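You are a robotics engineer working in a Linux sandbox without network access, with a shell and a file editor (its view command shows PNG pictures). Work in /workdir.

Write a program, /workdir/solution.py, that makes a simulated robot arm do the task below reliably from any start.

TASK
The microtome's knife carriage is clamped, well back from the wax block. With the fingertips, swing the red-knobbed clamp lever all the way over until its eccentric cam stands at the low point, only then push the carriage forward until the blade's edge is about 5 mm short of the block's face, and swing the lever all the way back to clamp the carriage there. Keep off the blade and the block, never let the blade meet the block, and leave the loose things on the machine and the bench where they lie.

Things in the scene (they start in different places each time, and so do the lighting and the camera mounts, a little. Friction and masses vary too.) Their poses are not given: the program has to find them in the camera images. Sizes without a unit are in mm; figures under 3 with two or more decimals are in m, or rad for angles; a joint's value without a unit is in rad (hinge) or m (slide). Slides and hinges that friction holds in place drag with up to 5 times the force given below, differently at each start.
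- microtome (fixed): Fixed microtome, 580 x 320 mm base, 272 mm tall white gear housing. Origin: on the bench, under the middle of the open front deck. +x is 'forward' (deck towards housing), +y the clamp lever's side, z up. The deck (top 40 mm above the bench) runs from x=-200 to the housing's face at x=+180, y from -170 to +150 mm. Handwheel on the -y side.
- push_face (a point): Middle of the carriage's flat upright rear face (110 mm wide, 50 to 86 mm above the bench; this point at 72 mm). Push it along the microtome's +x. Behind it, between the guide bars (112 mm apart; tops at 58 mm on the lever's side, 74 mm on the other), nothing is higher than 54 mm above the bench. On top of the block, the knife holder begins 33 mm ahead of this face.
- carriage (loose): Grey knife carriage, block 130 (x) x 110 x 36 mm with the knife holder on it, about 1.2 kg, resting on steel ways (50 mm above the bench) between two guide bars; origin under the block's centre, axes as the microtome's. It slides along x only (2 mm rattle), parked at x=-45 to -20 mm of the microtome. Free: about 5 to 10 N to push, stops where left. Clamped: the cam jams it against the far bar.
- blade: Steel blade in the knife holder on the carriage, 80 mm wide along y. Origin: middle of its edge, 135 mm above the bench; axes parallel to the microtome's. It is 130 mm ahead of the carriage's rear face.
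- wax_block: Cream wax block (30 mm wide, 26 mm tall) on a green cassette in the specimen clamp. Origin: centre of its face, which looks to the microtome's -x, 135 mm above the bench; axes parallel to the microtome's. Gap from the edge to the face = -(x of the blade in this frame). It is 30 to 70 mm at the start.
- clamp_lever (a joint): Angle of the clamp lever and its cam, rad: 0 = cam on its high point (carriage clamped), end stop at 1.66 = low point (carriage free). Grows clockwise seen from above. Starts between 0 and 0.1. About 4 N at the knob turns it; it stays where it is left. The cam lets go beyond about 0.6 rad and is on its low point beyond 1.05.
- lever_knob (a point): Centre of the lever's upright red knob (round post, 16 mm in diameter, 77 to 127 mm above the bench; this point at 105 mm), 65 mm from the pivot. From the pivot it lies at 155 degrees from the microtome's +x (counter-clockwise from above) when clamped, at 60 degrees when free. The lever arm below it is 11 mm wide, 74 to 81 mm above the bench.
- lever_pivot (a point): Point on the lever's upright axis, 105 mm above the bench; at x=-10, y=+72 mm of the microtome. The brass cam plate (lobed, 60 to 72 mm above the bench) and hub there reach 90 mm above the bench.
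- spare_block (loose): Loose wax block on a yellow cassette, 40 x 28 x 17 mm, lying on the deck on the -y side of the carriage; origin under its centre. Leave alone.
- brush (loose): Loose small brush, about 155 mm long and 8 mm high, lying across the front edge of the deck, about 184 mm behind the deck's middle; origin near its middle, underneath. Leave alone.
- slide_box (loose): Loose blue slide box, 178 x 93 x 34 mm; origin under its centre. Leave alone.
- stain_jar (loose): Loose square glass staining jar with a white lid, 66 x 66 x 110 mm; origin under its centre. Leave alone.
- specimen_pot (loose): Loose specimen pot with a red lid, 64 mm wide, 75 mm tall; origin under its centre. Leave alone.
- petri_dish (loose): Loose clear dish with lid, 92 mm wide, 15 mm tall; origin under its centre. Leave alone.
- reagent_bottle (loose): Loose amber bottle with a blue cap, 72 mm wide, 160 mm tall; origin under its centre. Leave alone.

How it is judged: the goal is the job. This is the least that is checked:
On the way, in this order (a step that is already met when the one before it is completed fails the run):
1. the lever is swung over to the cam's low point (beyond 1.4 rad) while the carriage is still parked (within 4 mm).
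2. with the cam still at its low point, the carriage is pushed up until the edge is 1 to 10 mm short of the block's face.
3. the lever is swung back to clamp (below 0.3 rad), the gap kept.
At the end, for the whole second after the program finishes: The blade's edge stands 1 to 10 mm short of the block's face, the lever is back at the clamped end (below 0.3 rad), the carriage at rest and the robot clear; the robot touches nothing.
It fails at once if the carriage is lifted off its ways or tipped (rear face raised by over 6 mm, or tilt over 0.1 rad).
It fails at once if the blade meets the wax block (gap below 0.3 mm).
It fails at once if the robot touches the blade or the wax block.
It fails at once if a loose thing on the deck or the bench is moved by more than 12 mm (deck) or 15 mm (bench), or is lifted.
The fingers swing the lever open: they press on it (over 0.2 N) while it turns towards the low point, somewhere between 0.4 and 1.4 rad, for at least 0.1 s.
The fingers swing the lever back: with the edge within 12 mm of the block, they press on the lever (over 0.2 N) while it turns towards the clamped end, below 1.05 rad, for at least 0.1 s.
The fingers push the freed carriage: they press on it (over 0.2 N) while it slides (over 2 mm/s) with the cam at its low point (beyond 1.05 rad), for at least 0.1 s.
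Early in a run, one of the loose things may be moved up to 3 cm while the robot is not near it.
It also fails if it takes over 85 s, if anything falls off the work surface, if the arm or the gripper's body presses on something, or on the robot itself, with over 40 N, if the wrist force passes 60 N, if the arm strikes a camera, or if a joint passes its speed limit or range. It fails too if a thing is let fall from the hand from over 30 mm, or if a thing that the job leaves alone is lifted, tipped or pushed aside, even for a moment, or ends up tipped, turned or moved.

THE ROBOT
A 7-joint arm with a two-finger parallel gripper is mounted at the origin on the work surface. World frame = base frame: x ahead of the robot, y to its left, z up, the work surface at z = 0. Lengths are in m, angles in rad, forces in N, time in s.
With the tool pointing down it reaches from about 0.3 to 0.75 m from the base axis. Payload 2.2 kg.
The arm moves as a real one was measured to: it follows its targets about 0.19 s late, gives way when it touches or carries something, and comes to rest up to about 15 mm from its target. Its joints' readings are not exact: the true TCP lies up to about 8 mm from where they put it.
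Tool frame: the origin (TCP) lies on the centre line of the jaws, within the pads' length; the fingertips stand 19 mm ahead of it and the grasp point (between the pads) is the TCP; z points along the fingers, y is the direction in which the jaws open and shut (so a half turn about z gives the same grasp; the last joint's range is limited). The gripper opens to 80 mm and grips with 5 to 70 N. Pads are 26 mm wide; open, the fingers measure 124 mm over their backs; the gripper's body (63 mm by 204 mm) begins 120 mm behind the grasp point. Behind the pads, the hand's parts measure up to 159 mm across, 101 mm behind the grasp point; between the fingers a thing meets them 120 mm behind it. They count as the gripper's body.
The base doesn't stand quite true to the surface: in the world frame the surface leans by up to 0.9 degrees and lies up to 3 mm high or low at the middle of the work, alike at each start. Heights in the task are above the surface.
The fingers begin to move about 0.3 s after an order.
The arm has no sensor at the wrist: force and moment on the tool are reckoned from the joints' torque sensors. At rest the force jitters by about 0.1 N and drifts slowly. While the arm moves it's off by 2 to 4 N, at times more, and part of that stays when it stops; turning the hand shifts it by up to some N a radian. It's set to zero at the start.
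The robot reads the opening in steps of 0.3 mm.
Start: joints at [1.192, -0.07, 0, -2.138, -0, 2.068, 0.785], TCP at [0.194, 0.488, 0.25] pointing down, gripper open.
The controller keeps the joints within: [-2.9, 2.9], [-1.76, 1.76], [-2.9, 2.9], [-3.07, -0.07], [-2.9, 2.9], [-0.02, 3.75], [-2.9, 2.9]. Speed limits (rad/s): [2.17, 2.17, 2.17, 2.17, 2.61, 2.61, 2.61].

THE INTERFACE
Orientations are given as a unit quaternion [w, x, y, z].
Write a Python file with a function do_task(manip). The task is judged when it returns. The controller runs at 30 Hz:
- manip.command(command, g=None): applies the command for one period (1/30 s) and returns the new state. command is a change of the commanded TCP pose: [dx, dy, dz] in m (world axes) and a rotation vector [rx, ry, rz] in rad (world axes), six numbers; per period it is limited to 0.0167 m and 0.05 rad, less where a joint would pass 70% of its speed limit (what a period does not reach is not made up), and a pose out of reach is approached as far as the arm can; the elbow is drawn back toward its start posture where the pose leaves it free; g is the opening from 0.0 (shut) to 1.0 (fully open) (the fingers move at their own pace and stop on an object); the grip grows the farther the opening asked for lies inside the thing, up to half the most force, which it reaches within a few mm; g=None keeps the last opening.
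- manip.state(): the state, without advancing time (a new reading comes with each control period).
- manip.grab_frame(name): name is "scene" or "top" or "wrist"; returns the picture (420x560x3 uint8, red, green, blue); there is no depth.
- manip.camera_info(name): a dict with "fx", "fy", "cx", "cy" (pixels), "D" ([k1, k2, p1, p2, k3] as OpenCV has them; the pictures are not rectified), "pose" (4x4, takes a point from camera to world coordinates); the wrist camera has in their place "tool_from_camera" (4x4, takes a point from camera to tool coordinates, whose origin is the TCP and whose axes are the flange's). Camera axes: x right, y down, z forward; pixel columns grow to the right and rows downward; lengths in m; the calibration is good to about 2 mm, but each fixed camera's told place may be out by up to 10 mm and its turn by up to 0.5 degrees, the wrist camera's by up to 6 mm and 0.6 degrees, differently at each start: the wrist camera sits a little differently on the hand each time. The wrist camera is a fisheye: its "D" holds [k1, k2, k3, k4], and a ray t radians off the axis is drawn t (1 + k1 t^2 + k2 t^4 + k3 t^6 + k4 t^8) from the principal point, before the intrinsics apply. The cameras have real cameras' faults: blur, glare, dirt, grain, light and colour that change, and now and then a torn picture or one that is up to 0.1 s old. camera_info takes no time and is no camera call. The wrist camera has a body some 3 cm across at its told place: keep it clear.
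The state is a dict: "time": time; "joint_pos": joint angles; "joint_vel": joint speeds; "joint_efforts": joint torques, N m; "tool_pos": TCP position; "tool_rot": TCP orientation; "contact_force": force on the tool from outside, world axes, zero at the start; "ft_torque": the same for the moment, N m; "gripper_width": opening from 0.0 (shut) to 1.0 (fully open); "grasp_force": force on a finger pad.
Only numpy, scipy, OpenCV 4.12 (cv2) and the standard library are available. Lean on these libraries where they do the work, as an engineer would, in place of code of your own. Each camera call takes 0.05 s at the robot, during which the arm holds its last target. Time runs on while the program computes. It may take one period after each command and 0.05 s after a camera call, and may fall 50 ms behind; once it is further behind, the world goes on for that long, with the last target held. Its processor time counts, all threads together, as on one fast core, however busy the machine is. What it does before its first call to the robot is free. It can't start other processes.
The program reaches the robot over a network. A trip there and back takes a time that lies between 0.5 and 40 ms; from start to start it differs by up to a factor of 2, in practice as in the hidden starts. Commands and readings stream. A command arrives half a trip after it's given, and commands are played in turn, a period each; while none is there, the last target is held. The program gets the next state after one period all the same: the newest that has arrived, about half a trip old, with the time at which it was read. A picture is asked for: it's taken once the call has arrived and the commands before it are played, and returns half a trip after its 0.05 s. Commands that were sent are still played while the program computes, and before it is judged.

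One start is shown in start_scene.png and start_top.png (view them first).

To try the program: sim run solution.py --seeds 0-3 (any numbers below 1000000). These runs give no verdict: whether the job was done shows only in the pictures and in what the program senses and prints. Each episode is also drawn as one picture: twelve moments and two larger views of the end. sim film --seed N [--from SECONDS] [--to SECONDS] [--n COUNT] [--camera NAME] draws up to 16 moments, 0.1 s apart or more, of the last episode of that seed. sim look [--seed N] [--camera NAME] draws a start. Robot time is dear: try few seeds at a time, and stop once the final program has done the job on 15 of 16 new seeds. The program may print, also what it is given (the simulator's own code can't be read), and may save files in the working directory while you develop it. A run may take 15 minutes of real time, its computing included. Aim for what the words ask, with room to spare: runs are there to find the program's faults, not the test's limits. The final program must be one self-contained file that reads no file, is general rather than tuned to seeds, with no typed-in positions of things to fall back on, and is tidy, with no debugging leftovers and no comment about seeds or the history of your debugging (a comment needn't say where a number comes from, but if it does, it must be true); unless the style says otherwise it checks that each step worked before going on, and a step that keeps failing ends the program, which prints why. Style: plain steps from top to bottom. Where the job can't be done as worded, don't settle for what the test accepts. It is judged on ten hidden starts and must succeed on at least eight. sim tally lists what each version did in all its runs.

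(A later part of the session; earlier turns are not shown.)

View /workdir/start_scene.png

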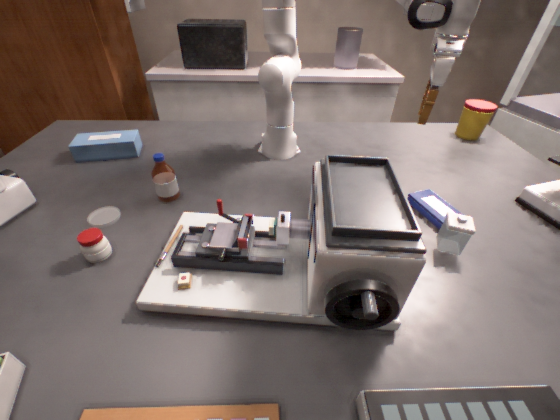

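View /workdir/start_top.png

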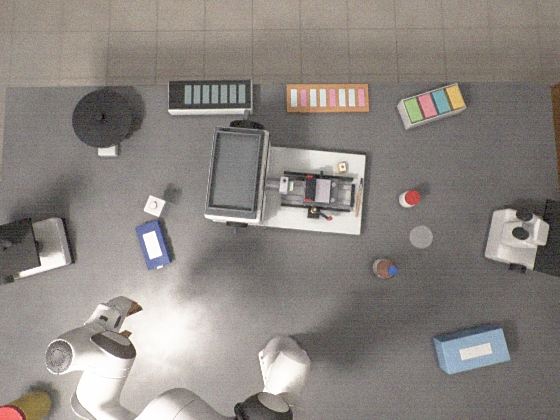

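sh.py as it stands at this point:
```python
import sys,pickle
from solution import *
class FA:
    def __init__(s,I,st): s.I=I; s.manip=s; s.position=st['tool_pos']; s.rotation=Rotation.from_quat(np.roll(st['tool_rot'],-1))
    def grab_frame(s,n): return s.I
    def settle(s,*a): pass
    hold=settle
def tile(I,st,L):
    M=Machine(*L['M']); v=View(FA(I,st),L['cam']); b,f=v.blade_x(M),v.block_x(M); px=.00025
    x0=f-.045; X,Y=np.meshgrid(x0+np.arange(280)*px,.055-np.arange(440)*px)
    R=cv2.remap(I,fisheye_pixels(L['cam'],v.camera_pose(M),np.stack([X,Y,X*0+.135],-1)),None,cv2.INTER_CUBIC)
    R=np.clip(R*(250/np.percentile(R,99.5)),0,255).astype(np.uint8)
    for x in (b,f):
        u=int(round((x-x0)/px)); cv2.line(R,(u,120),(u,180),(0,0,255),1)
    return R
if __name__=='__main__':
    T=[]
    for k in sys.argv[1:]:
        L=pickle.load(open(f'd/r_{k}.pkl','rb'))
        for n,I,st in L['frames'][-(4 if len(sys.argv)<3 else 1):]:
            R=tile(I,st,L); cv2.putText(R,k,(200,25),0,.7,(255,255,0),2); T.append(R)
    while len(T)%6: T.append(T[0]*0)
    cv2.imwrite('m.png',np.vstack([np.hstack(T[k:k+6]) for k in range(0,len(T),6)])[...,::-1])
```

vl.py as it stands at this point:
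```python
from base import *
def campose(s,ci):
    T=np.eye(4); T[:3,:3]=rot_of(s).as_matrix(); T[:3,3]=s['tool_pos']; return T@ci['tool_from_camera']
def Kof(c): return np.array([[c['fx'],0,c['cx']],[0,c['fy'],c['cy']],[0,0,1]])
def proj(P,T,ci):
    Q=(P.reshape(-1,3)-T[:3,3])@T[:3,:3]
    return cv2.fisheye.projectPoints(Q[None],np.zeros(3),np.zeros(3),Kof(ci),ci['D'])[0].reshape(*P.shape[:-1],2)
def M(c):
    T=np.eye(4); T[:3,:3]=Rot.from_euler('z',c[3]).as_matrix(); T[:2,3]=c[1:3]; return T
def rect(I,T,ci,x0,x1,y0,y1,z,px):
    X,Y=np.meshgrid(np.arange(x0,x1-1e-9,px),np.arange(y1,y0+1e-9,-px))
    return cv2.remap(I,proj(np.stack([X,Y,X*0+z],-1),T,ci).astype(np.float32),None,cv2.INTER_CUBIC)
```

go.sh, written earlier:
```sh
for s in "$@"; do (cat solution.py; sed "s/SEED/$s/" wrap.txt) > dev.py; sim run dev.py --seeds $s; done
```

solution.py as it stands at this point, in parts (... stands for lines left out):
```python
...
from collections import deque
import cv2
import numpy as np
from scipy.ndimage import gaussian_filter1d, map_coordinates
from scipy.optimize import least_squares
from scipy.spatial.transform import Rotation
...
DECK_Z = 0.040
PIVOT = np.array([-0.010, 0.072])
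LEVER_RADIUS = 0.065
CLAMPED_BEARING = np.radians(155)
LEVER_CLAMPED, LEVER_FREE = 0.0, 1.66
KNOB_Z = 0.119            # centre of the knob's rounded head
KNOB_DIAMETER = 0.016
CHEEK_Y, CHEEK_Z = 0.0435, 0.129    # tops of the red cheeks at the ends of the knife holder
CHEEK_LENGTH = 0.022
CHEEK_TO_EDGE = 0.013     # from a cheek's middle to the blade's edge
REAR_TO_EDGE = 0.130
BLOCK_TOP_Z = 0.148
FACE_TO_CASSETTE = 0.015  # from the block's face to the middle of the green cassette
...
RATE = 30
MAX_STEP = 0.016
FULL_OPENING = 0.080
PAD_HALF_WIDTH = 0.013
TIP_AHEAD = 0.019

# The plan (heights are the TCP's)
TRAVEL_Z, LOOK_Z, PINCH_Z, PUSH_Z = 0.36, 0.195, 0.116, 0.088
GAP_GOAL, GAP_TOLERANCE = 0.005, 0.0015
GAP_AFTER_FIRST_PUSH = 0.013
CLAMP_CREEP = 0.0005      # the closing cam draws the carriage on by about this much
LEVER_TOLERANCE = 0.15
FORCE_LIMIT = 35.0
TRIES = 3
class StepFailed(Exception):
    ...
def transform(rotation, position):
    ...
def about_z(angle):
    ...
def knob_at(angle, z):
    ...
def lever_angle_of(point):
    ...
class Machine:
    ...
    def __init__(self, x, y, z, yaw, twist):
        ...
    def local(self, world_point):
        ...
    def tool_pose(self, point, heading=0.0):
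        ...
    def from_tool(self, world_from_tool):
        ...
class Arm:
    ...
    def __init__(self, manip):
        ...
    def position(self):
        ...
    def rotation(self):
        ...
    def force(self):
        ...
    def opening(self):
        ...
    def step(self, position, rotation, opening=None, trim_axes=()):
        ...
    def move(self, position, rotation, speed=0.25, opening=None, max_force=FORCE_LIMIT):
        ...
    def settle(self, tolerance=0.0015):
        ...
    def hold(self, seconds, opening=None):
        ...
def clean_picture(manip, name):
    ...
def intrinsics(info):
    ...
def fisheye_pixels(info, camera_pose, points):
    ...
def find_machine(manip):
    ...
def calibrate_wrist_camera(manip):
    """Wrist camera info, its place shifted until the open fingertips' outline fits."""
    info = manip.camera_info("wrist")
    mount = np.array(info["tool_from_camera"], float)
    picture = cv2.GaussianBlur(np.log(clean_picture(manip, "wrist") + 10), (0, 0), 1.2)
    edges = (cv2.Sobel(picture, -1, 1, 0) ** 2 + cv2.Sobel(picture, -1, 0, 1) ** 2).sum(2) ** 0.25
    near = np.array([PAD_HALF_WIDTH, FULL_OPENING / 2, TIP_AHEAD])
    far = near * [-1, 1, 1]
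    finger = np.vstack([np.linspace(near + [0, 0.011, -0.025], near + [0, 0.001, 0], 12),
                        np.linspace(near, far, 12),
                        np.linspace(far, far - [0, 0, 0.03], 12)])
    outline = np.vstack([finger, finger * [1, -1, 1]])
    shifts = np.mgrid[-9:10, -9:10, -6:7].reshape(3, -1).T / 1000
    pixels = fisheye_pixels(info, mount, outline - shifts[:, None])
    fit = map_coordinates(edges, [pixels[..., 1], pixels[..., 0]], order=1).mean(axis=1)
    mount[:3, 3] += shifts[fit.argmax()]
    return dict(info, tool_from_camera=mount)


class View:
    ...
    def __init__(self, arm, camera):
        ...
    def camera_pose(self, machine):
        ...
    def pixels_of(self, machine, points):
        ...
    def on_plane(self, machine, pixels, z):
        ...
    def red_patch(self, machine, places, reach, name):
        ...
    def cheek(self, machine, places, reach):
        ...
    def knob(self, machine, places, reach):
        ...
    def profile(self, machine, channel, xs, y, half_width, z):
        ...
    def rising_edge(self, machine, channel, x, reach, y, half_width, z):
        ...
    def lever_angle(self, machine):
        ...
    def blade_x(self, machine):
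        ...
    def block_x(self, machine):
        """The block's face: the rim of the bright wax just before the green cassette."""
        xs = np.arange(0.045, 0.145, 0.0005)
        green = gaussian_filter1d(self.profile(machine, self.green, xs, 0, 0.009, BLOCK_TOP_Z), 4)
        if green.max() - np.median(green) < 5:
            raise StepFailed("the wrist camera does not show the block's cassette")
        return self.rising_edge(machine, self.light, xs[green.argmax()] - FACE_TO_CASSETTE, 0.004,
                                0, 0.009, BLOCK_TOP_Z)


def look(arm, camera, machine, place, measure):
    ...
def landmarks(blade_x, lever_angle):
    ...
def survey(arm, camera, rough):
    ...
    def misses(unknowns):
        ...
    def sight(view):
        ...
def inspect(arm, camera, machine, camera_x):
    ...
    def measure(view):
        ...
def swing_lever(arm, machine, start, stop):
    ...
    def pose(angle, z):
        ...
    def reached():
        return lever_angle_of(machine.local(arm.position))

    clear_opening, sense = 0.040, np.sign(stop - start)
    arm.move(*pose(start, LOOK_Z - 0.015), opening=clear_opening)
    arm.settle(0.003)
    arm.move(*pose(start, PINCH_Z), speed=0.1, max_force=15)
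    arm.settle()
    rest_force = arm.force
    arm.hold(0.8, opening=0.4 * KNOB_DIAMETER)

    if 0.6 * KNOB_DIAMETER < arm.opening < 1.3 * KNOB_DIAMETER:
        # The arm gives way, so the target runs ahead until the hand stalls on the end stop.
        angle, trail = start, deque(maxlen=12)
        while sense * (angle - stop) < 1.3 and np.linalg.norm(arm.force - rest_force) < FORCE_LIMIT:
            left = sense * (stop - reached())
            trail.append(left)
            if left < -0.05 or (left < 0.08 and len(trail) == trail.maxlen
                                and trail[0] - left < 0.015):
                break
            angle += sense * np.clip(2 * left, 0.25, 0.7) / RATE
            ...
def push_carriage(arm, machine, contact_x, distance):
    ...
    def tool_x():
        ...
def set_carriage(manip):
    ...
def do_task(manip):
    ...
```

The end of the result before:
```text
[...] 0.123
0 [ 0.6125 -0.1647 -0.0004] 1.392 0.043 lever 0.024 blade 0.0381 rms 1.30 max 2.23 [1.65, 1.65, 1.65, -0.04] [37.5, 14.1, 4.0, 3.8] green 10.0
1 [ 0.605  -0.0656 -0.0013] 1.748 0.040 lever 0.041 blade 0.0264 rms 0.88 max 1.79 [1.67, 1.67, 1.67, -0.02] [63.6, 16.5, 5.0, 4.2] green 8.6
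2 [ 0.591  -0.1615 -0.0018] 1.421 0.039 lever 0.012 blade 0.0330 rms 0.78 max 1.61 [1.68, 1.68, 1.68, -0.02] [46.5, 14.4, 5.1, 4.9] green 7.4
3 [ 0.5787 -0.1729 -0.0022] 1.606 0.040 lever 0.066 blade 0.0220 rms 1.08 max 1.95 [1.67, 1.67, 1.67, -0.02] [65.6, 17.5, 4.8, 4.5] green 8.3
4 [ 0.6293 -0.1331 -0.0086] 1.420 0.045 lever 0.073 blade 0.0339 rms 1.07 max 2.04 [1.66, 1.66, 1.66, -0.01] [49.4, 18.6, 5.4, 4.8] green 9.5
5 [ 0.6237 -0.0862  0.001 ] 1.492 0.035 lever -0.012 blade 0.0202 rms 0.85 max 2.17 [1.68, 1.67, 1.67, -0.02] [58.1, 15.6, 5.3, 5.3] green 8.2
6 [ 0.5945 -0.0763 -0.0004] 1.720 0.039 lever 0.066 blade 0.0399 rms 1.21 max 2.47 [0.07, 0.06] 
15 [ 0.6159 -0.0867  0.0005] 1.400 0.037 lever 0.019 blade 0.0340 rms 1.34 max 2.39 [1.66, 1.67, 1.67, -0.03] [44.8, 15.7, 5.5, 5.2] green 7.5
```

```bash
cd /workdir; cat > ff.py <<'E'
from sh import *
import vl
np.set_printoptions(precision=1,suppress=True,linewidth=200)
ci=pickle.load(open('d/p1_80.pkl','rb'))[1]; mount=ci['tool_from_camera']
ks=[0,1,2,3,4,5,15]; z0=np.array([2.6,2.7,.2,2.8,-4.6,-1,5.5])
Is=[pickle.load(open(f'd/r_{k}.pkl','rb'))['frames'][1][1] for k in ks]+[cv2.imread(f'd/w{s}.png')[...,::-1] for s in range(6,15)]
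def fit(I,cw,Ln,sl):
    p=cv2.GaussianBlur(np.log(I.astype(np.float32)+10),(0,0),1.2); p=p+cw*(p-p.mean(2,keepdims=True))
    e=(cv2.Sobel(p,-1,1,0)**2+cv2.Sobel(p,-1,0,1)**2).sum(2)**.25
    near=np.array([.013,.04,.019]); far=near*[-1,1,1]
    f=np.vstack([np.linspace(near+[0,.001+sl*Ln,-Ln],near+[0,.001,0],12),np.linspace(near,far,12),np.linspace(far,far-[0,0,Ln],12)]); o=np.vstack([f,f*[1,-1,1]])
    S=np.mgrid[-9:10,-9:10,-6:7].reshape(3,-1).T/1000; px=fisheye_pixels(ci,mount,o-S[:,None])
    s=map_coordinates(e,[px[...,1],px[...,0]],order=1).mean(1); k=s.argmax(); return s[k],S[k]*1000,px[k]
for cw in (0,3):
  for Ln in (.03,.055):
    for sl in (.3,.33,.36,.4):
        r=[fit(I,cw,Ln,sl) for I in Is[:7]]; S=np.array([x[1] for x in r]); print(cw,Ln,sl,'%.3f'%np.mean([x[0] for x in r]),'x',S[:,0],'y',S[:,1],'z',z0-S[:,2],'%.1f'%np.std(z0-S[:,2]))
E
python3 ff.py
```

```text
0 0.03 0.3 0.948 x [ 5.  2.  5.  1. -2. -3. -1.] y [0. 5. 0. 1. 0. 0. 7.] z [ 0.6 -1.3  0.2 -0.2 -6.6  2.  -0.5] 2.5
0 0.03 0.33 0.954 x [ 5.  3.  6.  1. -2. -3. -1.] y [0. 5. 0. 1. 0. 0. 7.] z [ 0.6  0.7  0.2 -1.2 -6.6  2.  -0.5] 2.6
0 0.03 0.36 0.958 x [ 5.  3.  6.  1. -2. -3.  1.] y [0. 5. 0. 1. 0. 0. 6.] z [ 0.6 -0.3  0.2 -1.2 -6.6  2.   2.5] 2.8
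0 0.03 0.4 0.962 x [ 6.  3.  6.  1. -2. -3.  1.] y [0. 5. 0. 1. 0. 0. 6.] z [ 1.6 -0.3  0.2 -1.2 -6.6  2.   2.5] 2.9
0 0.055 0.3 0.921 x [ 5.  2.  5.  1. -2. -3. -1.] y [0. 5. 0. 1. 0. 0. 7.] z [ 1.6 -1.3  1.2  0.8 -6.6  2.  -0.5] 2.8
0 0.055 0.33 0.928 x [ 5.  3.  5.  1. -2. -3. -1.] y [0. 5. 0. 1. 0. 0. 7.] z [ 0.6 -0.3 -0.8 -2.2 -6.6  1.  -0.5] 2.4
0 0.055 0.36 0.938 x [ 5.  3.  6.  1. -2. -3.  1.] y [0. 5. 0. 1. 0. 0. 6.] z [ 0.6 -0.3  0.2 -1.2 -6.6  1.   1.5] 2.5
0 0.055 0.4 0.942 x [ 6.  3.  6.  2. -2. -2.  1.] y [0. 5. 0. 1. 0. 0. 6.] z [ 1.6 -0.3  0.2 -0.2 -6.6  3.   2.5] 3.0
3 0.03 0.3 1.290 x [ 3.  2.  4.  0. -1. -4.  0.] y [-1.  5.  0.  1.  1.  0.  6.] z [-2.4 -1.3  0.2 -1.2 -2.6  1.   0.5] 1.3
3 0.03 0.33 1.303 x [ 3.  2.  4.  0. -1. -4.  0.] y [-1.  5.  0.  1.  1.  0.  6.] z [-2.4 -1.3  0.2 -1.2 -2.6  1.   0.5] 1.3
3 0.03 0.36 1.313 x [ 3.  3.  4.  0. -1. -4.  0.] y [-1.  5.  0.  1.  1.  0.  6.] z [-2.4 -0.3 -0.8 -1.2 -3.6  1.   0.5] 1.5
3 0.03 0.4 1.325 x [ 3.  3.  5.  0.  0. -4.  0.] y [-1.  5.  0.  1.  1.  0.  6.] z [-3.4 -0.3  1.2 -1.2 -2.6  0.  -0.5] 1.5
3 0.055 0.3 1.234 x [ 3.  2.  4.  0. -1. -4.  0.] y [-1.  5.  0.  1.  1.  0.  6.] z [-1.4 -1.3  0.2 -0.2 -2.6  1.  -0.5] 1.1
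3 0.055 0.33 1.252 x [ 3.  2.  4.  0. -1. -4.  0.] y [-1.  5.  0.  1.  1.  0.  6.] z [-2.4 -1.3  0.2 -0.2 -2.6  1.   0.5] 1.3
3 0.055 0.36 1.271 x [ 3.  2.  4.  0. -1. -4.  0.] y [-1.  5.  0.  1.  1.  0.  6.] z [-2.4 -0.3  0.2 -0.2 -2.6  1.   0.5] 1.3
3 0.055 0.4 1.298 x [ 3.  3.  4.  0. -1. -4.  0.] y [-1.  5.  0.  1.  1.  0.  6.] z [-2.4 -0.3  0.2 -0.2 -3.6  1.  -0.5] 1.5
```

```bash
cd /workdir; cat > ed.py <<'E'
s=open('solution.py').read()
def R(a,b):
    global s
    assert s.count(a)==1,a
    s=s.replace(a,b)
R("    edges = (cv2","    picture += 3 * (picture - picture.mean(axis=2, keepdims=True))    # favour colour edges\n    edges = (cv2")
R("[0, 0.011, -0.025]","[0, 0.021, -0.055]")
R("far - [0, 0, 0.03]","far - [0, 0, 0.055]")
R("0.116, 0.088","0.116, 0.091")
R("np.median(green) < 5","np.median(green) < 4")
open('solution.py','w').write(s)
E
python3 ed.py; bash go.sh 6 100 101 102 103 | grep -v -e '^1 run' -e drawn -e inspect -e swing -e push_c
```

```text
seed 6: ran (65.23 s, 1.26 s of it while the program computed)
  peaks (forces smoothed over 0.04 s; joint_speed as a share of its limit): {'wrist_N': 19.23, 'joint_speed': 0.45}
  printed:
      rough [ 0.592 -0.07   0.   ] 1.728 cam [ 0.0835  0.0037 -0.1612]
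      5.0-12.3 survey [] [0.5931, -0.079, -0.0016, 1.7206, 0.042, 0.0981, 0.0415]
    Freed: lever at 1.66 rad, gap 47.4 mm
    Pushed: gap 17.4 mm
    Pushed: gap 5.6 mm
    Clamped: lever at 0.01 rad, gap 5.6 mm
seed 100: ran (66.21 s, 1.28 s of it while the program computed)
  peaks (forces smoothed over 0.04 s; joint_speed as a share of its limit): {'wrist_N': 15.17, 'joint_speed': 0.47}
  printed:
      rough [ 0.62  -0.122  0.   ] 1.414 cam [ 0.0875  0.0068 -0.1652]
      5.3-12.8 survey [] [0.6252, -0.1202, -0.0011, 1.3997, 0.0367, 0.0721, 0.0443]
    Freed: lever at 1.66 rad, gap 45.3 mm
    Pushed: gap 16.8 mm
    Pushed: gap 5.4 mm
    Clamped: lever at 0.01 rad, gap 5.3 mm
seed 101: ran (66.48 s, 1.23 s of it while the program computed)
  peaks (forces smoothed over 0.04 s; joint_speed as a share of its limit): {'wrist_N': 17.96, 'joint_speed': 0.46}
  printed:
      rough [ 0.632 -0.146  0.   ] 1.623 cam [ 0.0865  0.0047 -0.1642]
      5.3-12.8 survey [] [0.6302, -0.1558, 0.0002, 1.6092, 0.0506, 0.0993, 0.0265]
    Freed: lever at 1.67 rad, gap 61.5 mm
    Pushed: gap 15.6 mm
    Pushed: gap 5.4 mm
    Clamped: lever at -0.01 rad, gap 5.3 mm
seed 102: ran (66.65 s, 1.18 s of it while the program computed)
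  peaks (forces smoothed over 0.04 s; joint_speed as a share of its limit): {'wrist_N': 18.06, 'joint_speed': 0.46}
  printed:
      rough [ 0.596 -0.106  0.   ] 1.518 cam [ 0.0805  0.0068 -0.1712]
      5.0-12.6 survey [] [0.5854, -0.1239, -0.0, 1.4839, 0.0523, 0.0824, 0.0378]
    Freed: lever at 1.65 rad, gap 52.1 mm
    Pushed: gap 18.1 mm
    Pushed: gap 5.4 mm
    Clamped: lever at 0.02 rad, gap 4.1 mm
seed 103: ran (67.68 s, 1.19 s of it while the program computed)
  peaks (forces smoothed over 0.04 s; joint_speed as a share of its limit): {'wrist_N': 16.92, 'joint_speed': 0.45}
  printed:
      rough [ 0.592 -0.146  0.   ] 1.728 cam [ 0.0865  0.0038 -0.1672]
      5.2-12.9 survey [] [0.5932, -0.1765, -0.0002, 1.7122, 0.0394, 0.0726, 0.0414]
    Freed: lever at 1.66 rad, gap 45.8 mm
    Pushed: gap 16.7 mm
    Pushed: gap 5.8 mm
    Clamped: lever at -0.01 rad, gap 5.4 mm
```

```bash
cd /workdir; bash go.sh 104 105 106 107 108 109 | grep -v -e '^1 run' -e drawn -e inspect -e swing -e push_c
cat > au.py <<'E'
from sh import *
for k in sys.argv[1:]:
    L=pickle.load(open(f'd/r_{k}.pkl','rb')); M=Machine(*L['M']); S=[x[3] for x in L['log']]
    t=np.array([s['time'] for s in S]); P=M.local(np.array([s['tool_pos'] for s in S])); w=np.array([s['gripper_width']*80 for s in S]); g=np.array([s['grasp_force'] for s in S])
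    ins=[e for e in L['ev'] if e[0]=='inspect']; over=(abs(P[:,1])<.075)&(P[:,0]>-.01)&(P[:,0]<.15)
    hs=(P[:,0]>.13)&(P[:,0]<.43)&(abs(P[:,1])<.22)
    print(k,'pad force while open %.1f, while high %.1f'%(g[w>30].max(),g[P[:,2]>.125].max()),'lowest tip %.0f, over blade %.0f, over housing %.0f'%(P[:,2].min()*1e3-19,P[over,2].min()*1e3-19,P[hs,2].min()*1e3-19),'carriage shift on opening %.1f'%((ins[0][4][1]-L['ev'][0][4][6])*1e3))
E
python3 au.py 6 10{0..9}; python3 sh.py 6 10{0..9}
```

View /workdir/m.png

```text
seed 104: ran (65.2 s, 1.23 s of it while the program computed)
  peaks (forces smoothed over 0.04 s; joint_speed as a share of its limit): {'wrist_N': 11.23, 'joint_speed': 0.47}
  printed:
      rough [ 0.616 -0.09   0.   ] 1.414 cam [ 0.0865  0.0068 -0.1642]
      5.1-12.7 survey [] [0.6251, -0.1057, -0.0, 1.4308, 0.0428, 0.0595, 0.0286]
    Freed: lever at 1.67 rad, gap 50.7 mm
    Pushed: gap 16.4 mm
    Pushed: gap 5.4 mm
    Clamped: lever at -0.00 rad, gap 5.5 mm
seed 105: ran (65.08 s, 1.1 s of it while the program computed)
  peaks (forces smoothed over 0.04 s; joint_speed as a share of its limit): {'wrist_N': 12.78, 'joint_speed': 0.46}
  printed:
      rough [ 0.624 -0.038  0.   ] 1.571 cam [ 0.0825 -0.0003 -0.1662]
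      4.8-12.2 survey [] [0.6129, -0.0623, 0.0012, 1.575, 0.0501, 0.0737, 0.031]
    Freed: lever at 1.67 rad, gap 58.8 mm
    Pushed: gap 16.9 mm
    Pushed: gap 5.3 mm
    Clamped: lever at -0.01 rad, gap 5.1 mm
seed 106: ran (65.55 s, 1.32 s of it while the program computed)
  peaks (forces smoothed over 0.04 s; joint_speed as a share of its limit): {'wrist_N': 11.88, 'joint_speed': 0.46}
  printed:
      rough [ 0.632 -0.198  0.   ] 1.571 cam [ 0.0825  0.0058 -0.1632]
      5.5-13.1 survey [] [0.6316, -0.2049, -0.0016, 1.5608, 0.0325, 0.0382, 0.0444]
    Freed: lever at 1.61 rad, gap 47.1 mm
    Pushed: gap 17.1 mm
    Pushed: gap 5.6 mm
    Clamped: lever at -0.02 rad, gap 5.4 mm
seed 107: ran (66.63 s, 1.14 s of it while the program computed)
  peaks (forces smoothed over 0.04 s; joint_speed as a share of its limit): {'wrist_N': 19.02, 'joint_speed': 0.45}
  printed:
      rough [ 0.612 -0.138  0.   ] 1.676 cam [ 0.0835  0.0047 -0.1672]
      5.2-12.4 survey [] [0.6128, -0.1383, -0.0021, 1.6667, 0.0496, 0.0385, 0.0325]
    Freed: lever at 1.66 rad, gap 48.6 mm
    Pushed: gap 16.7 mm
    Pushed: gap 4.4 mm
    Clamped: lever at 0.00 rad, gap 4.2 mm
seed 108: ran (66.9 s, 1.22 s of it while the program computed)
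  peaks (forces smoothed over 0.04 s; joint_speed as a share of its limit): {'wrist_N': 19.3, 'joint_speed': 0.47}
  printed:
      rough [ 0.624 -0.11   0.   ] 1.518 cam [ 0.0875  0.0068 -0.1692]
      5.1-12.4 survey [] [0.6264, -0.1162, -0.0007, 1.5148, 0.0367, 0.0468, 0.0268]
    Freed: lever at 1.67 rad, gap 58.3 mm
    Pushed: gap 16.8 mm
    Pushed: gap 1.9 mm
    Clamped: lever at -0.01 rad, gap 4.8 mm
seed 109: ran (64.98 s, 1.29 s of it while the program computed)
  peaks (forces smoothed over 0.04 s; joint_speed as a share of its limit): {'wrist_N': 12.61, 'joint_speed': 0.47}
  printed:
      rough [ 0.604 -0.09   0.   ] 1.518 cam [ 0.0825 -0.0002 -0.1652]
      5.1-12.9 survey [] [0.6079, -0.0825, -0.0002, 1.5155, 0.0367, 0.0649, 0.0345]
    Freed: lever at 1.66 rad, gap 41.6 mm
    Pushed: gap 15.5 mm
    Pushed: gap 5.5 mm
    Clamped: lever at 0.01 rad, gap 4.9 mm
6 pad force while open 0.0, while high 0.0 lowest tip 68, over blade 168, over housing 338 carriage shift on opening -3.8
100 pad force while open 0.0, while high 0.0 lowest tip 69, over blade 167, over housing 338 carriage shift on opening -1.4
101 pad force while open 0.5, while high 0.5 lowest tip 69, over blade 167, over housing 336 carriage shift on opening -0.9
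102 pad force while open 0.0, while high 0.0 lowest tip 70, over blade 168, over housing 337 carriage shift on opening -2.0
103 pad force while open 0.0, while high 0.0 lowest tip 68, over blade 167, over housing 337 carriage shift on opening -3.1
104 pad force while open 0.0, while high 0.0 lowest tip 70, over blade 166, over housing 337 carriage shift on opening -1.5
105 pad force while open 0.0, while high 0.0 lowest tip 70, over blade 168, over housing 335 carriage shift on opening -1.8
106 pad force while open 0.0, while high 0.0 lowest tip 69, over blade 167, over housing 338 carriage shift on opening -2.1
107 pad force while open 0.1, while high 0.1 lowest tip 69, over blade 167, over housing 339 carriage shift on opening -2.6
108 pad force while open 0.0, while high 0.0 lowest tip 70, over blade 167, over housing 337 carriage shift on opening -1.6
109 pad force while open 0.0, while high 0.0 lowest tip 69, over blade 165, over housing 337 carriage shift on opening -0.7
```

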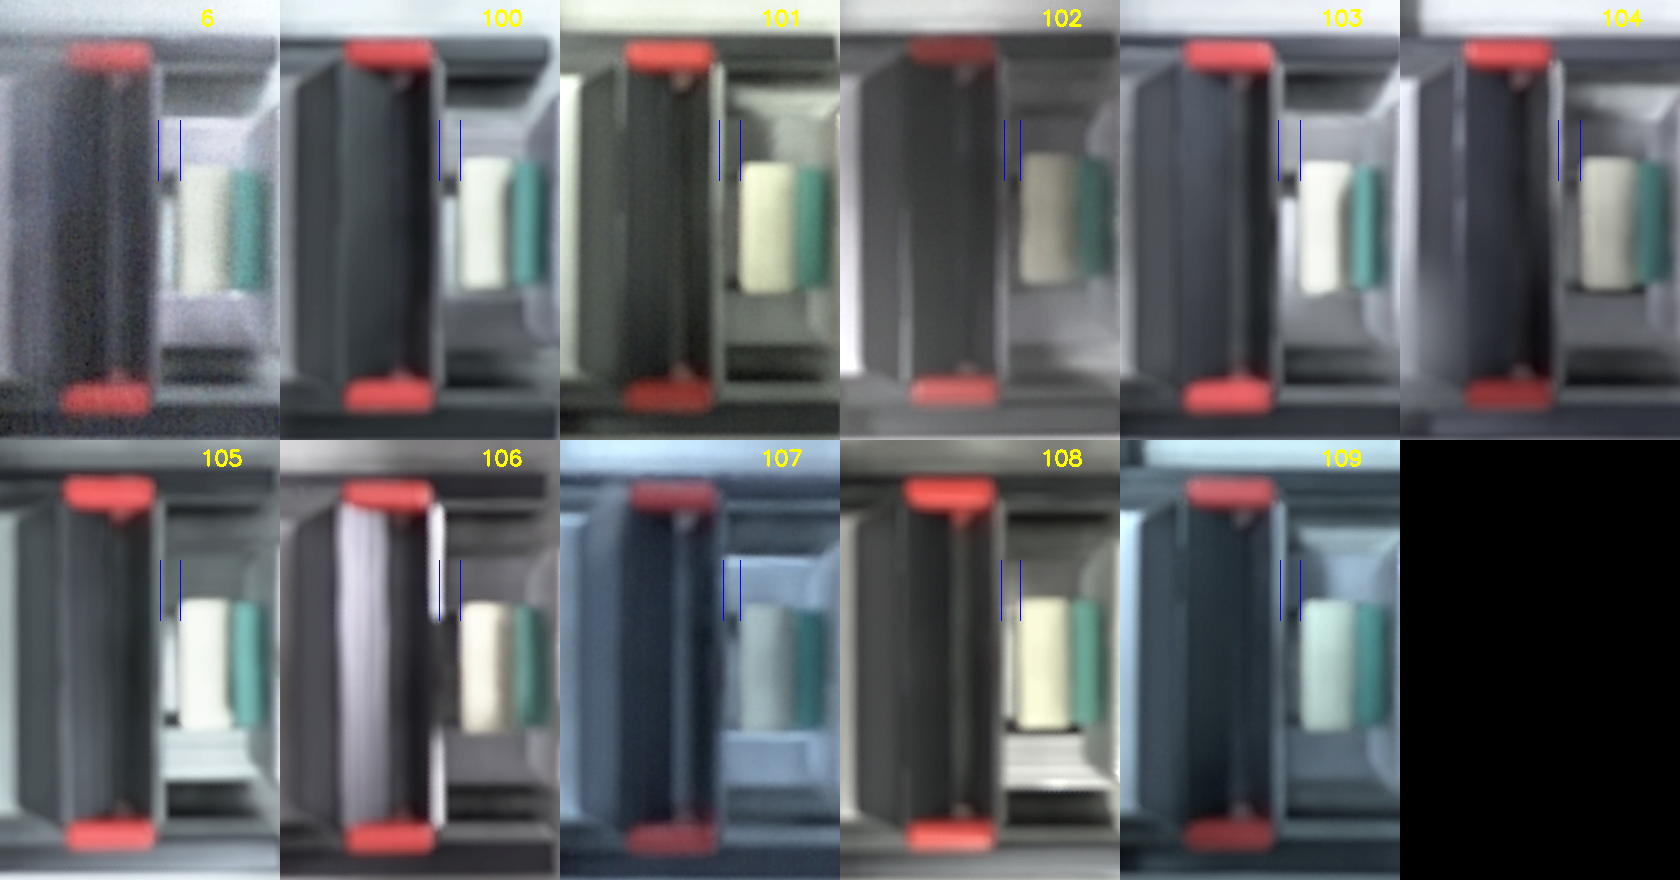

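```bash
cd /workdir; cat solution.py > p3.py; cat >> p3.py <<'E'
_sw=swing_lever
def swing_lever(arm,M,a,b):
    f=lambda:(arm.move(*M.tool_pose([-.03,.1,LOOK_Z]),opening=0),print(np.round(inspect(arm,CAM[0],M,.08),4)))
    f(); _sw(arm,M,a,b); f(); raise StepFailed('test over')
CAM=[];_c=calibrate_wrist_camera
def calibrate_wrist_camera(m): CAM.append(_c(m)); return CAM[0]
E
sim run p3.py --seeds 6; sim run p3.py --seeds 103
cat > bx.py <<'E'
from sh import *
for k in sys.argv[1:]:
    L=pickle.load(open(f'd/r_{k}.pkl','rb')); M=Machine(*L['M']); o=''
    for n,I,st in L['frames'][-4:]:
        v=View(FA(I,st),L['cam']); xs=np.arange(.045,.145,.0002); g=gaussian_filter1d(v.profile(M,v.green,xs,0,.009,.148),10); f=v.block_x(M)
        o+=' | f %.1f pk %.1f cam %5.1f gap %4.1f'%(f*1e3,(xs[g.argmax()]-f)*1e3,(v.camera_pose(M)[0,3]-f)*1e3,(f-v.blade_x(M))*1e3)
    print('%4s'%k,o)
E
python3 bx.py 0 1 2 3 4 5 6 15 10{0..9}
```

```text
seed 6: ran (32.59 s, 1.14 s of it while the program computed)
  peaks (forces smoothed over 0.04 s; joint_speed as a share of its limit): {'wrist_N': 15.51, 'joint_speed': 0.48}
  printed:
    [0.093  0.0416 0.0856]
    [1.6693 0.0381 0.085 ]
    Stopped: test over
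seed 6 drawn, picture: /workdir/pics/film_25_6.png
1 run
seed 103: ran (33.38 s, 1.03 s of it while the program computed)
  peaks (forces smoothed over 0.04 s; joint_speed as a share of its limit): {'wrist_N': 14.54, 'joint_speed': 0.47}
  printed:
    [0.0628 0.0423 0.0846]
    [1.6671 0.0384 0.0844]
    Stopped: test over
seed 103 drawn, picture: /workdir/pics/film_26_103.png
1 run
   0  | f 75.9 pk 15.3 cam  17.3 gap 37.6 | f 75.3 pk 16.5 cam   3.2 gap 14.2 | f 75.5 pk 16.1 cam   2.9 gap  4.0 | f 75.6 pk 16.0 cam   2.4 gap  3.9
   1  | f 91.9 pk 16.1 cam  -8.9 gap 63.5 | f 91.7 pk 15.5 cam  -2.8 gap 16.4 | f 91.7 pk 15.5 cam  -1.9 gap  5.0 | f 91.7 pk 15.9 cam  -3.6 gap  4.2
   2  | f 80.6 pk 15.2 cam   6.6 gap 46.5 | f 79.5 pk 16.5 cam  -2.0 gap 14.4 | f 80.2 pk 16.4 cam  -2.6 gap  5.1 | f 80.2 pk 16.4 cam  -3.2 gap  4.9
   3  | f 87.8 pk 18.4 cam -12.3 gap 65.8 | f 89.4 pk 16.4 cam  -4.4 gap 17.7 | f 89.5 pk 16.1 cam  -2.5 gap  4.9 | f 89.8 pk 16.2 cam  -3.7 gap  4.6
   4  | f 88.5 pk 15.7 cam   4.8 gap 48.3 | f 88.3 pk 15.9 cam  -0.1 gap 18.0 | f 87.8 pk 16.0 cam   1.7 gap  5.0 | f 87.6 pk 16.4 cam  -1.6 gap  4.6
   5  | f 76.8 pk 15.6 cam  -1.3 gap 58.0 | f 76.4 pk 16.0 cam  -2.8 gap 15.5 | f 76.4 pk 16.0 cam  -0.1 gap  5.2 | f 76.2 pk 15.4 cam  -2.0 gap  5.2
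   6  | f 85.1 pk 15.1 cam  11.8 gap 47.4 | f 84.7 pk 15.9 cam  -1.9 gap 17.4 | f 84.9 pk 15.5 cam  -2.1 gap  5.6 | f 85.5 pk 15.5 cam  -4.6 gap  5.6
  15  | f 79.0 pk 15.6 cam  10.9 gap 44.7 | f 78.1 pk 16.7 cam  -2.5 gap 15.7 | f 78.6 pk 16.4 cam  -2.7 gap  5.5 | f 78.6 pk 16.2 cam  -3.7 gap  5.1
 100  | f 88.1 pk 15.1 cam   8.9 gap 45.3 | f 88.3 pk 15.5 cam  -2.2 gap 16.8 | f 88.1 pk 15.5 cam   0.9 gap  5.4 | f 88.2 pk 15.4 cam  -3.5 gap  5.3
 101  | f 87.2 pk 15.4 cam  -8.7 gap 61.5 | f 85.7 pk 16.5 cam  -0.6 gap 15.6 | f 85.7 pk 16.3 cam  -1.7 gap  5.4 | f 85.8 pk 16.4 cam   0.2 gap  5.3
 102  | f 88.0 pk 15.6 cam   4.1 gap 52.2 | f 87.5 pk 15.5 cam  -1.5 gap 18.0 | f 87.8 pk 15.6 cam  -1.6 gap  5.4 | f 87.4 pk 16.6 cam  -2.5 gap  4.1
 103  | f 84.1 pk 14.9 cam  10.9 gap 45.8 | f 84.2 pk 15.2 cam  -2.6 gap 16.7 | f 84.1 pk 15.3 cam  -2.5 gap  5.8 | f 84.2 pk 15.2 cam  -1.1 gap  5.4
 104  | f 77.9 pk 15.7 cam   3.7 gap 50.7 | f 77.4 pk 16.4 cam  -3.3 gap 16.4 | f 77.7 pk 15.7 cam  -0.4 gap  5.5 | f 77.6 pk 16.2 cam  -3.3 gap  5.4
 105  | f 88.0 pk 15.8 cam  -4.4 gap 58.8 | f 88.0 pk 15.6 cam  -2.8 gap 16.9 | f 88.2 pk 15.6 cam  -2.2 gap  5.3 | f 88.0 pk 15.6 cam  -2.5 gap  5.1
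 106  | f 89.5 pk 15.1 cam   5.8 gap 47.1 | f 89.3 pk 15.9 cam  -1.0 gap 17.1 | f 89.3 pk 16.1 cam  -1.7 gap  5.6 | f 89.4 pk 15.8 cam  -0.8 gap  5.4
 107  | f 78.6 pk 15.2 cam   7.6 gap 48.7 | f 78.3 pk 15.9 cam  -1.8 gap 16.7 | f 77.9 pk 16.3 cam  -1.3 gap  4.4 | f 78.0 pk 16.0 cam  -0.7 gap  4.2
 108  | f 83.5 pk 15.3 cam  -3.5 gap 58.3 | f 82.9 pk 15.3 cam  -0.4 gap 16.8 | f 79.9 pk 18.5 cam   3.6 gap  1.9 | f 83.1 pk 15.1 cam  -5.8 gap  4.8
 109  | f 75.3 pk 15.5 cam  11.9 gap 41.6 | f 74.7 pk 16.3 cam  -3.4 gap 15.5 | f 74.8 pk 16.2 cam  -0.5 gap  5.5 | f 74.5 pk 16.3 cam  -1.3 gap  4.9
```

```bash
cd /workdir; sed 's/np.clip(2 \* left, 0.25, 0.7)/np.clip(2 * left, 0.25, 0.7 if reached()>.7 else 0.3)/' p3.py > p4.py; cat >> p4.py <<'E'
import pickle
FR=[];_st=Arm.step;N=[0]
def _s(s,*a,**k):
    _st(s,*a,**k); N[0]+=1
    if s.state['grasp_force']>20 and N[0]%6==0: FR.append((s.manip.grab_frame('wrist'),s.state))
Arm.step=_s
_s2=swing_lever
def swing_lever(arm,M,a,b):
    try:_s2(arm,M,a,b)
    finally: pickle.dump((FR,[*M.origin,M.yaw,M.twist],CAM[0]),open('d/p4.pkl','wb'))
E
sim run p4.py --seeds 103
sed 's/np.clip(2 \* left, 0.25, 0.7)/np.clip(2 * left, 0.25, 0.7 if reached()>.5 else 1.4)/' p3.py > p5.py; sim run p5.py --seeds 103
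cat > v5.py <<'E'
from sh import *
import vl
FR,m,ci=pickle.load(open('d/p4.pkl','rb')); M=Machine(*m)
np.set_printoptions(precision=1,suppress=True,linewidth=200)
def circ(I,T,p,rad,r=.02):
    px=.00025; R=vl.rect(cv2.GaussianBlur(I.astype(np.float32),(0,0),1),T,ci,p[0]-r,p[0]+r,p[1]-r,p[1]+r,p[2],px)[...,2]
    y,x=np.mgrid[-44:45,-44:45]*px; d=np.hypot(x,y)-rad; k=(-d*np.exp(-d*d/2e-6)).astype(np.float32)
    l=cv2.minMaxLoc(cv2.filter2D(R,-1,k))[3]; return np.array([p[0]-r+l[0]*px,p[1]+r-l[1]*px])*1e3
Z=[]
for I,st in FR:
    v=View(FA(I,st),ci); T=v.camera_pose(M); h=circ(I,T,(-.01,.072,.09),.006); a=circ(I,T,(-.07,.03,.092),.009); b=circ(I,T,(-.07,-.03,.092),.009)
    an=lever_angle_of(M.local(st['tool_pos']))
    if an<.9:
        print('%.1f %.2f'%(st['time'],an),h,a-h,b-h,'%.1f'%np.linalg.norm(a-h),v.tool[:3,:3].T@st['contact_force'])
        Z.append(vl.rect(I,T,ci,-.1,.03,-.07,.11,.08,.0005))
Z=Z[::2][:12]
while len(Z)<12: Z.append(Z[0]*0)
cv2.imwrite('m.png',np.vstack([np.hstack(Z[:6]),np.hstack(Z[6:])])[...,::-1])
E
python3 v5.py
```

View /workdir/m.png

```text
seed 103: ran (37.7 s, 1.03 s of it while the program computed)
  peaks (forces smoothed over 0.04 s; joint_speed as a share of its limit): {'wrist_N': 14.38, 'joint_speed': 0.47}
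  printed:
    [0.0628 0.0423 0.0846]
    [1.6714 0.0375 0.0847]
    Stopped: test over
seed 103 drawn, picture: /workdir/pics/film_27_103.png
1 run
seed 103: ran (32.28 s, 1.03 s of it while the program computed)
  peaks (forces smoothed over 0.04 s; joint_speed as a share of its limit): {'wrist_N': 12.96, 'joint_speed': 0.58}
  printed:
    [0.0628 0.0423 0.0846]
    [1.668  0.0397 0.0845]
    Stopped: test over
seed 103 drawn, picture: /workdir/pics/film_28_103.png
1 run
21.5 0.07 [-7. 70.] [-58.  -41.5] [ -57.8 -100.5] 71.3 [ 0.5 -4.3 -2.7]
21.8 0.07 [-7.  70.2] [-57.8 -41.8] [ -57.5 -100.5] 71.3 [ 0.7 -4.4 -2.7]
22.1 0.07 [-7.  70.2] [-57.5 -41.8] [ -57.  -100.5] 71.1 [-0.4 -6.3 -4.1]
22.4 0.08 [-7.  70.5] [-57.5 -42. ] [ -57.  -100.8] 71.2 [-0.8 -5.1 -3.6]
22.6 0.08 [-7.  70.5] [-57.8 -41.8] [ -57.5 -100.8] 71.3 [ 0.4 -2.1 -2.1]
22.9 0.09 [-7.  70.5] [-57.8 -41.8] [ -57.5 -100.5] 71.3 [ 0.6 -0.1 -1.4]
23.2 0.10 [-6.7 70.5] [-58.  -41.8] [ -57.5 -100.5] 71.5 [ 0.3  1.9 -0.4]
23.5 0.10 [-6.7 70.5] [-57.8 -41.8] [ -57.5 -100.5] 71.3 [0.4 3.7 0.3]
23.7 0.11 [-6.5 70.5] [-58.  -41.8] [ -57.5 -100.5] 71.5 [0.6 5.5 1. ]
24.0 0.12 [-6.5 70.5] [-58.  -41.8] [ -57.5 -100.5] 71.5 [0.4 6.1 1.5]
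24.3 0.14 [-6.5 70.5] [-58.2 -41.8] [ -57.8 -100.5] 71.7 [-0.5  6.8  1.7]
24.6 0.19 [-6.5 70.5] [-58.8 -42. ] [ -58.2 -100.8] 72.2 [-2.3  7.5  1.8]
24.8 0.24 [-6.5 70.5] [-59.8 -42. ] [ -59.  -100.8] 73.0 [-0.6  8.4  0.9]
25.1 0.31 [-6.2 70.8] [-61.  -42.2] [ -60.5 -101. ] 74.2 [-1.4  7.3 -0.5]
25.4 0.39 [-6.2 70.8] [-62.  -42.2] [ -61.2 -101. ] 75.0 [-1.6  6.   0.1]
25.7 0.48 [-6.2 70.8] [-61.8 -42.2] [ -61.2 -101. ] 74.8 [-2.6  5.8  0.1]
25.9 0.56 [-6.2 70.8] [-61.8 -42. ] [ -61. -101.] 74.7 [-3.3  5.4 -1. ]
26.2 0.64 [-6.2 71. ] [-62.  -42.2] [ -61.2 -101.2] 75.0 [-3.9  5.4 -1.4]
26.5 0.72 [-6.2 70.8] [-62. -42.] [ -61.  -101.5] 74.9 [-4.8  5.1 -2. ]
26.8 0.81 [-6.2 71. ] [-62.  -42.2] [ -61.2 -101. ] 75.0 [-6.4  5.9 -0.9]
```

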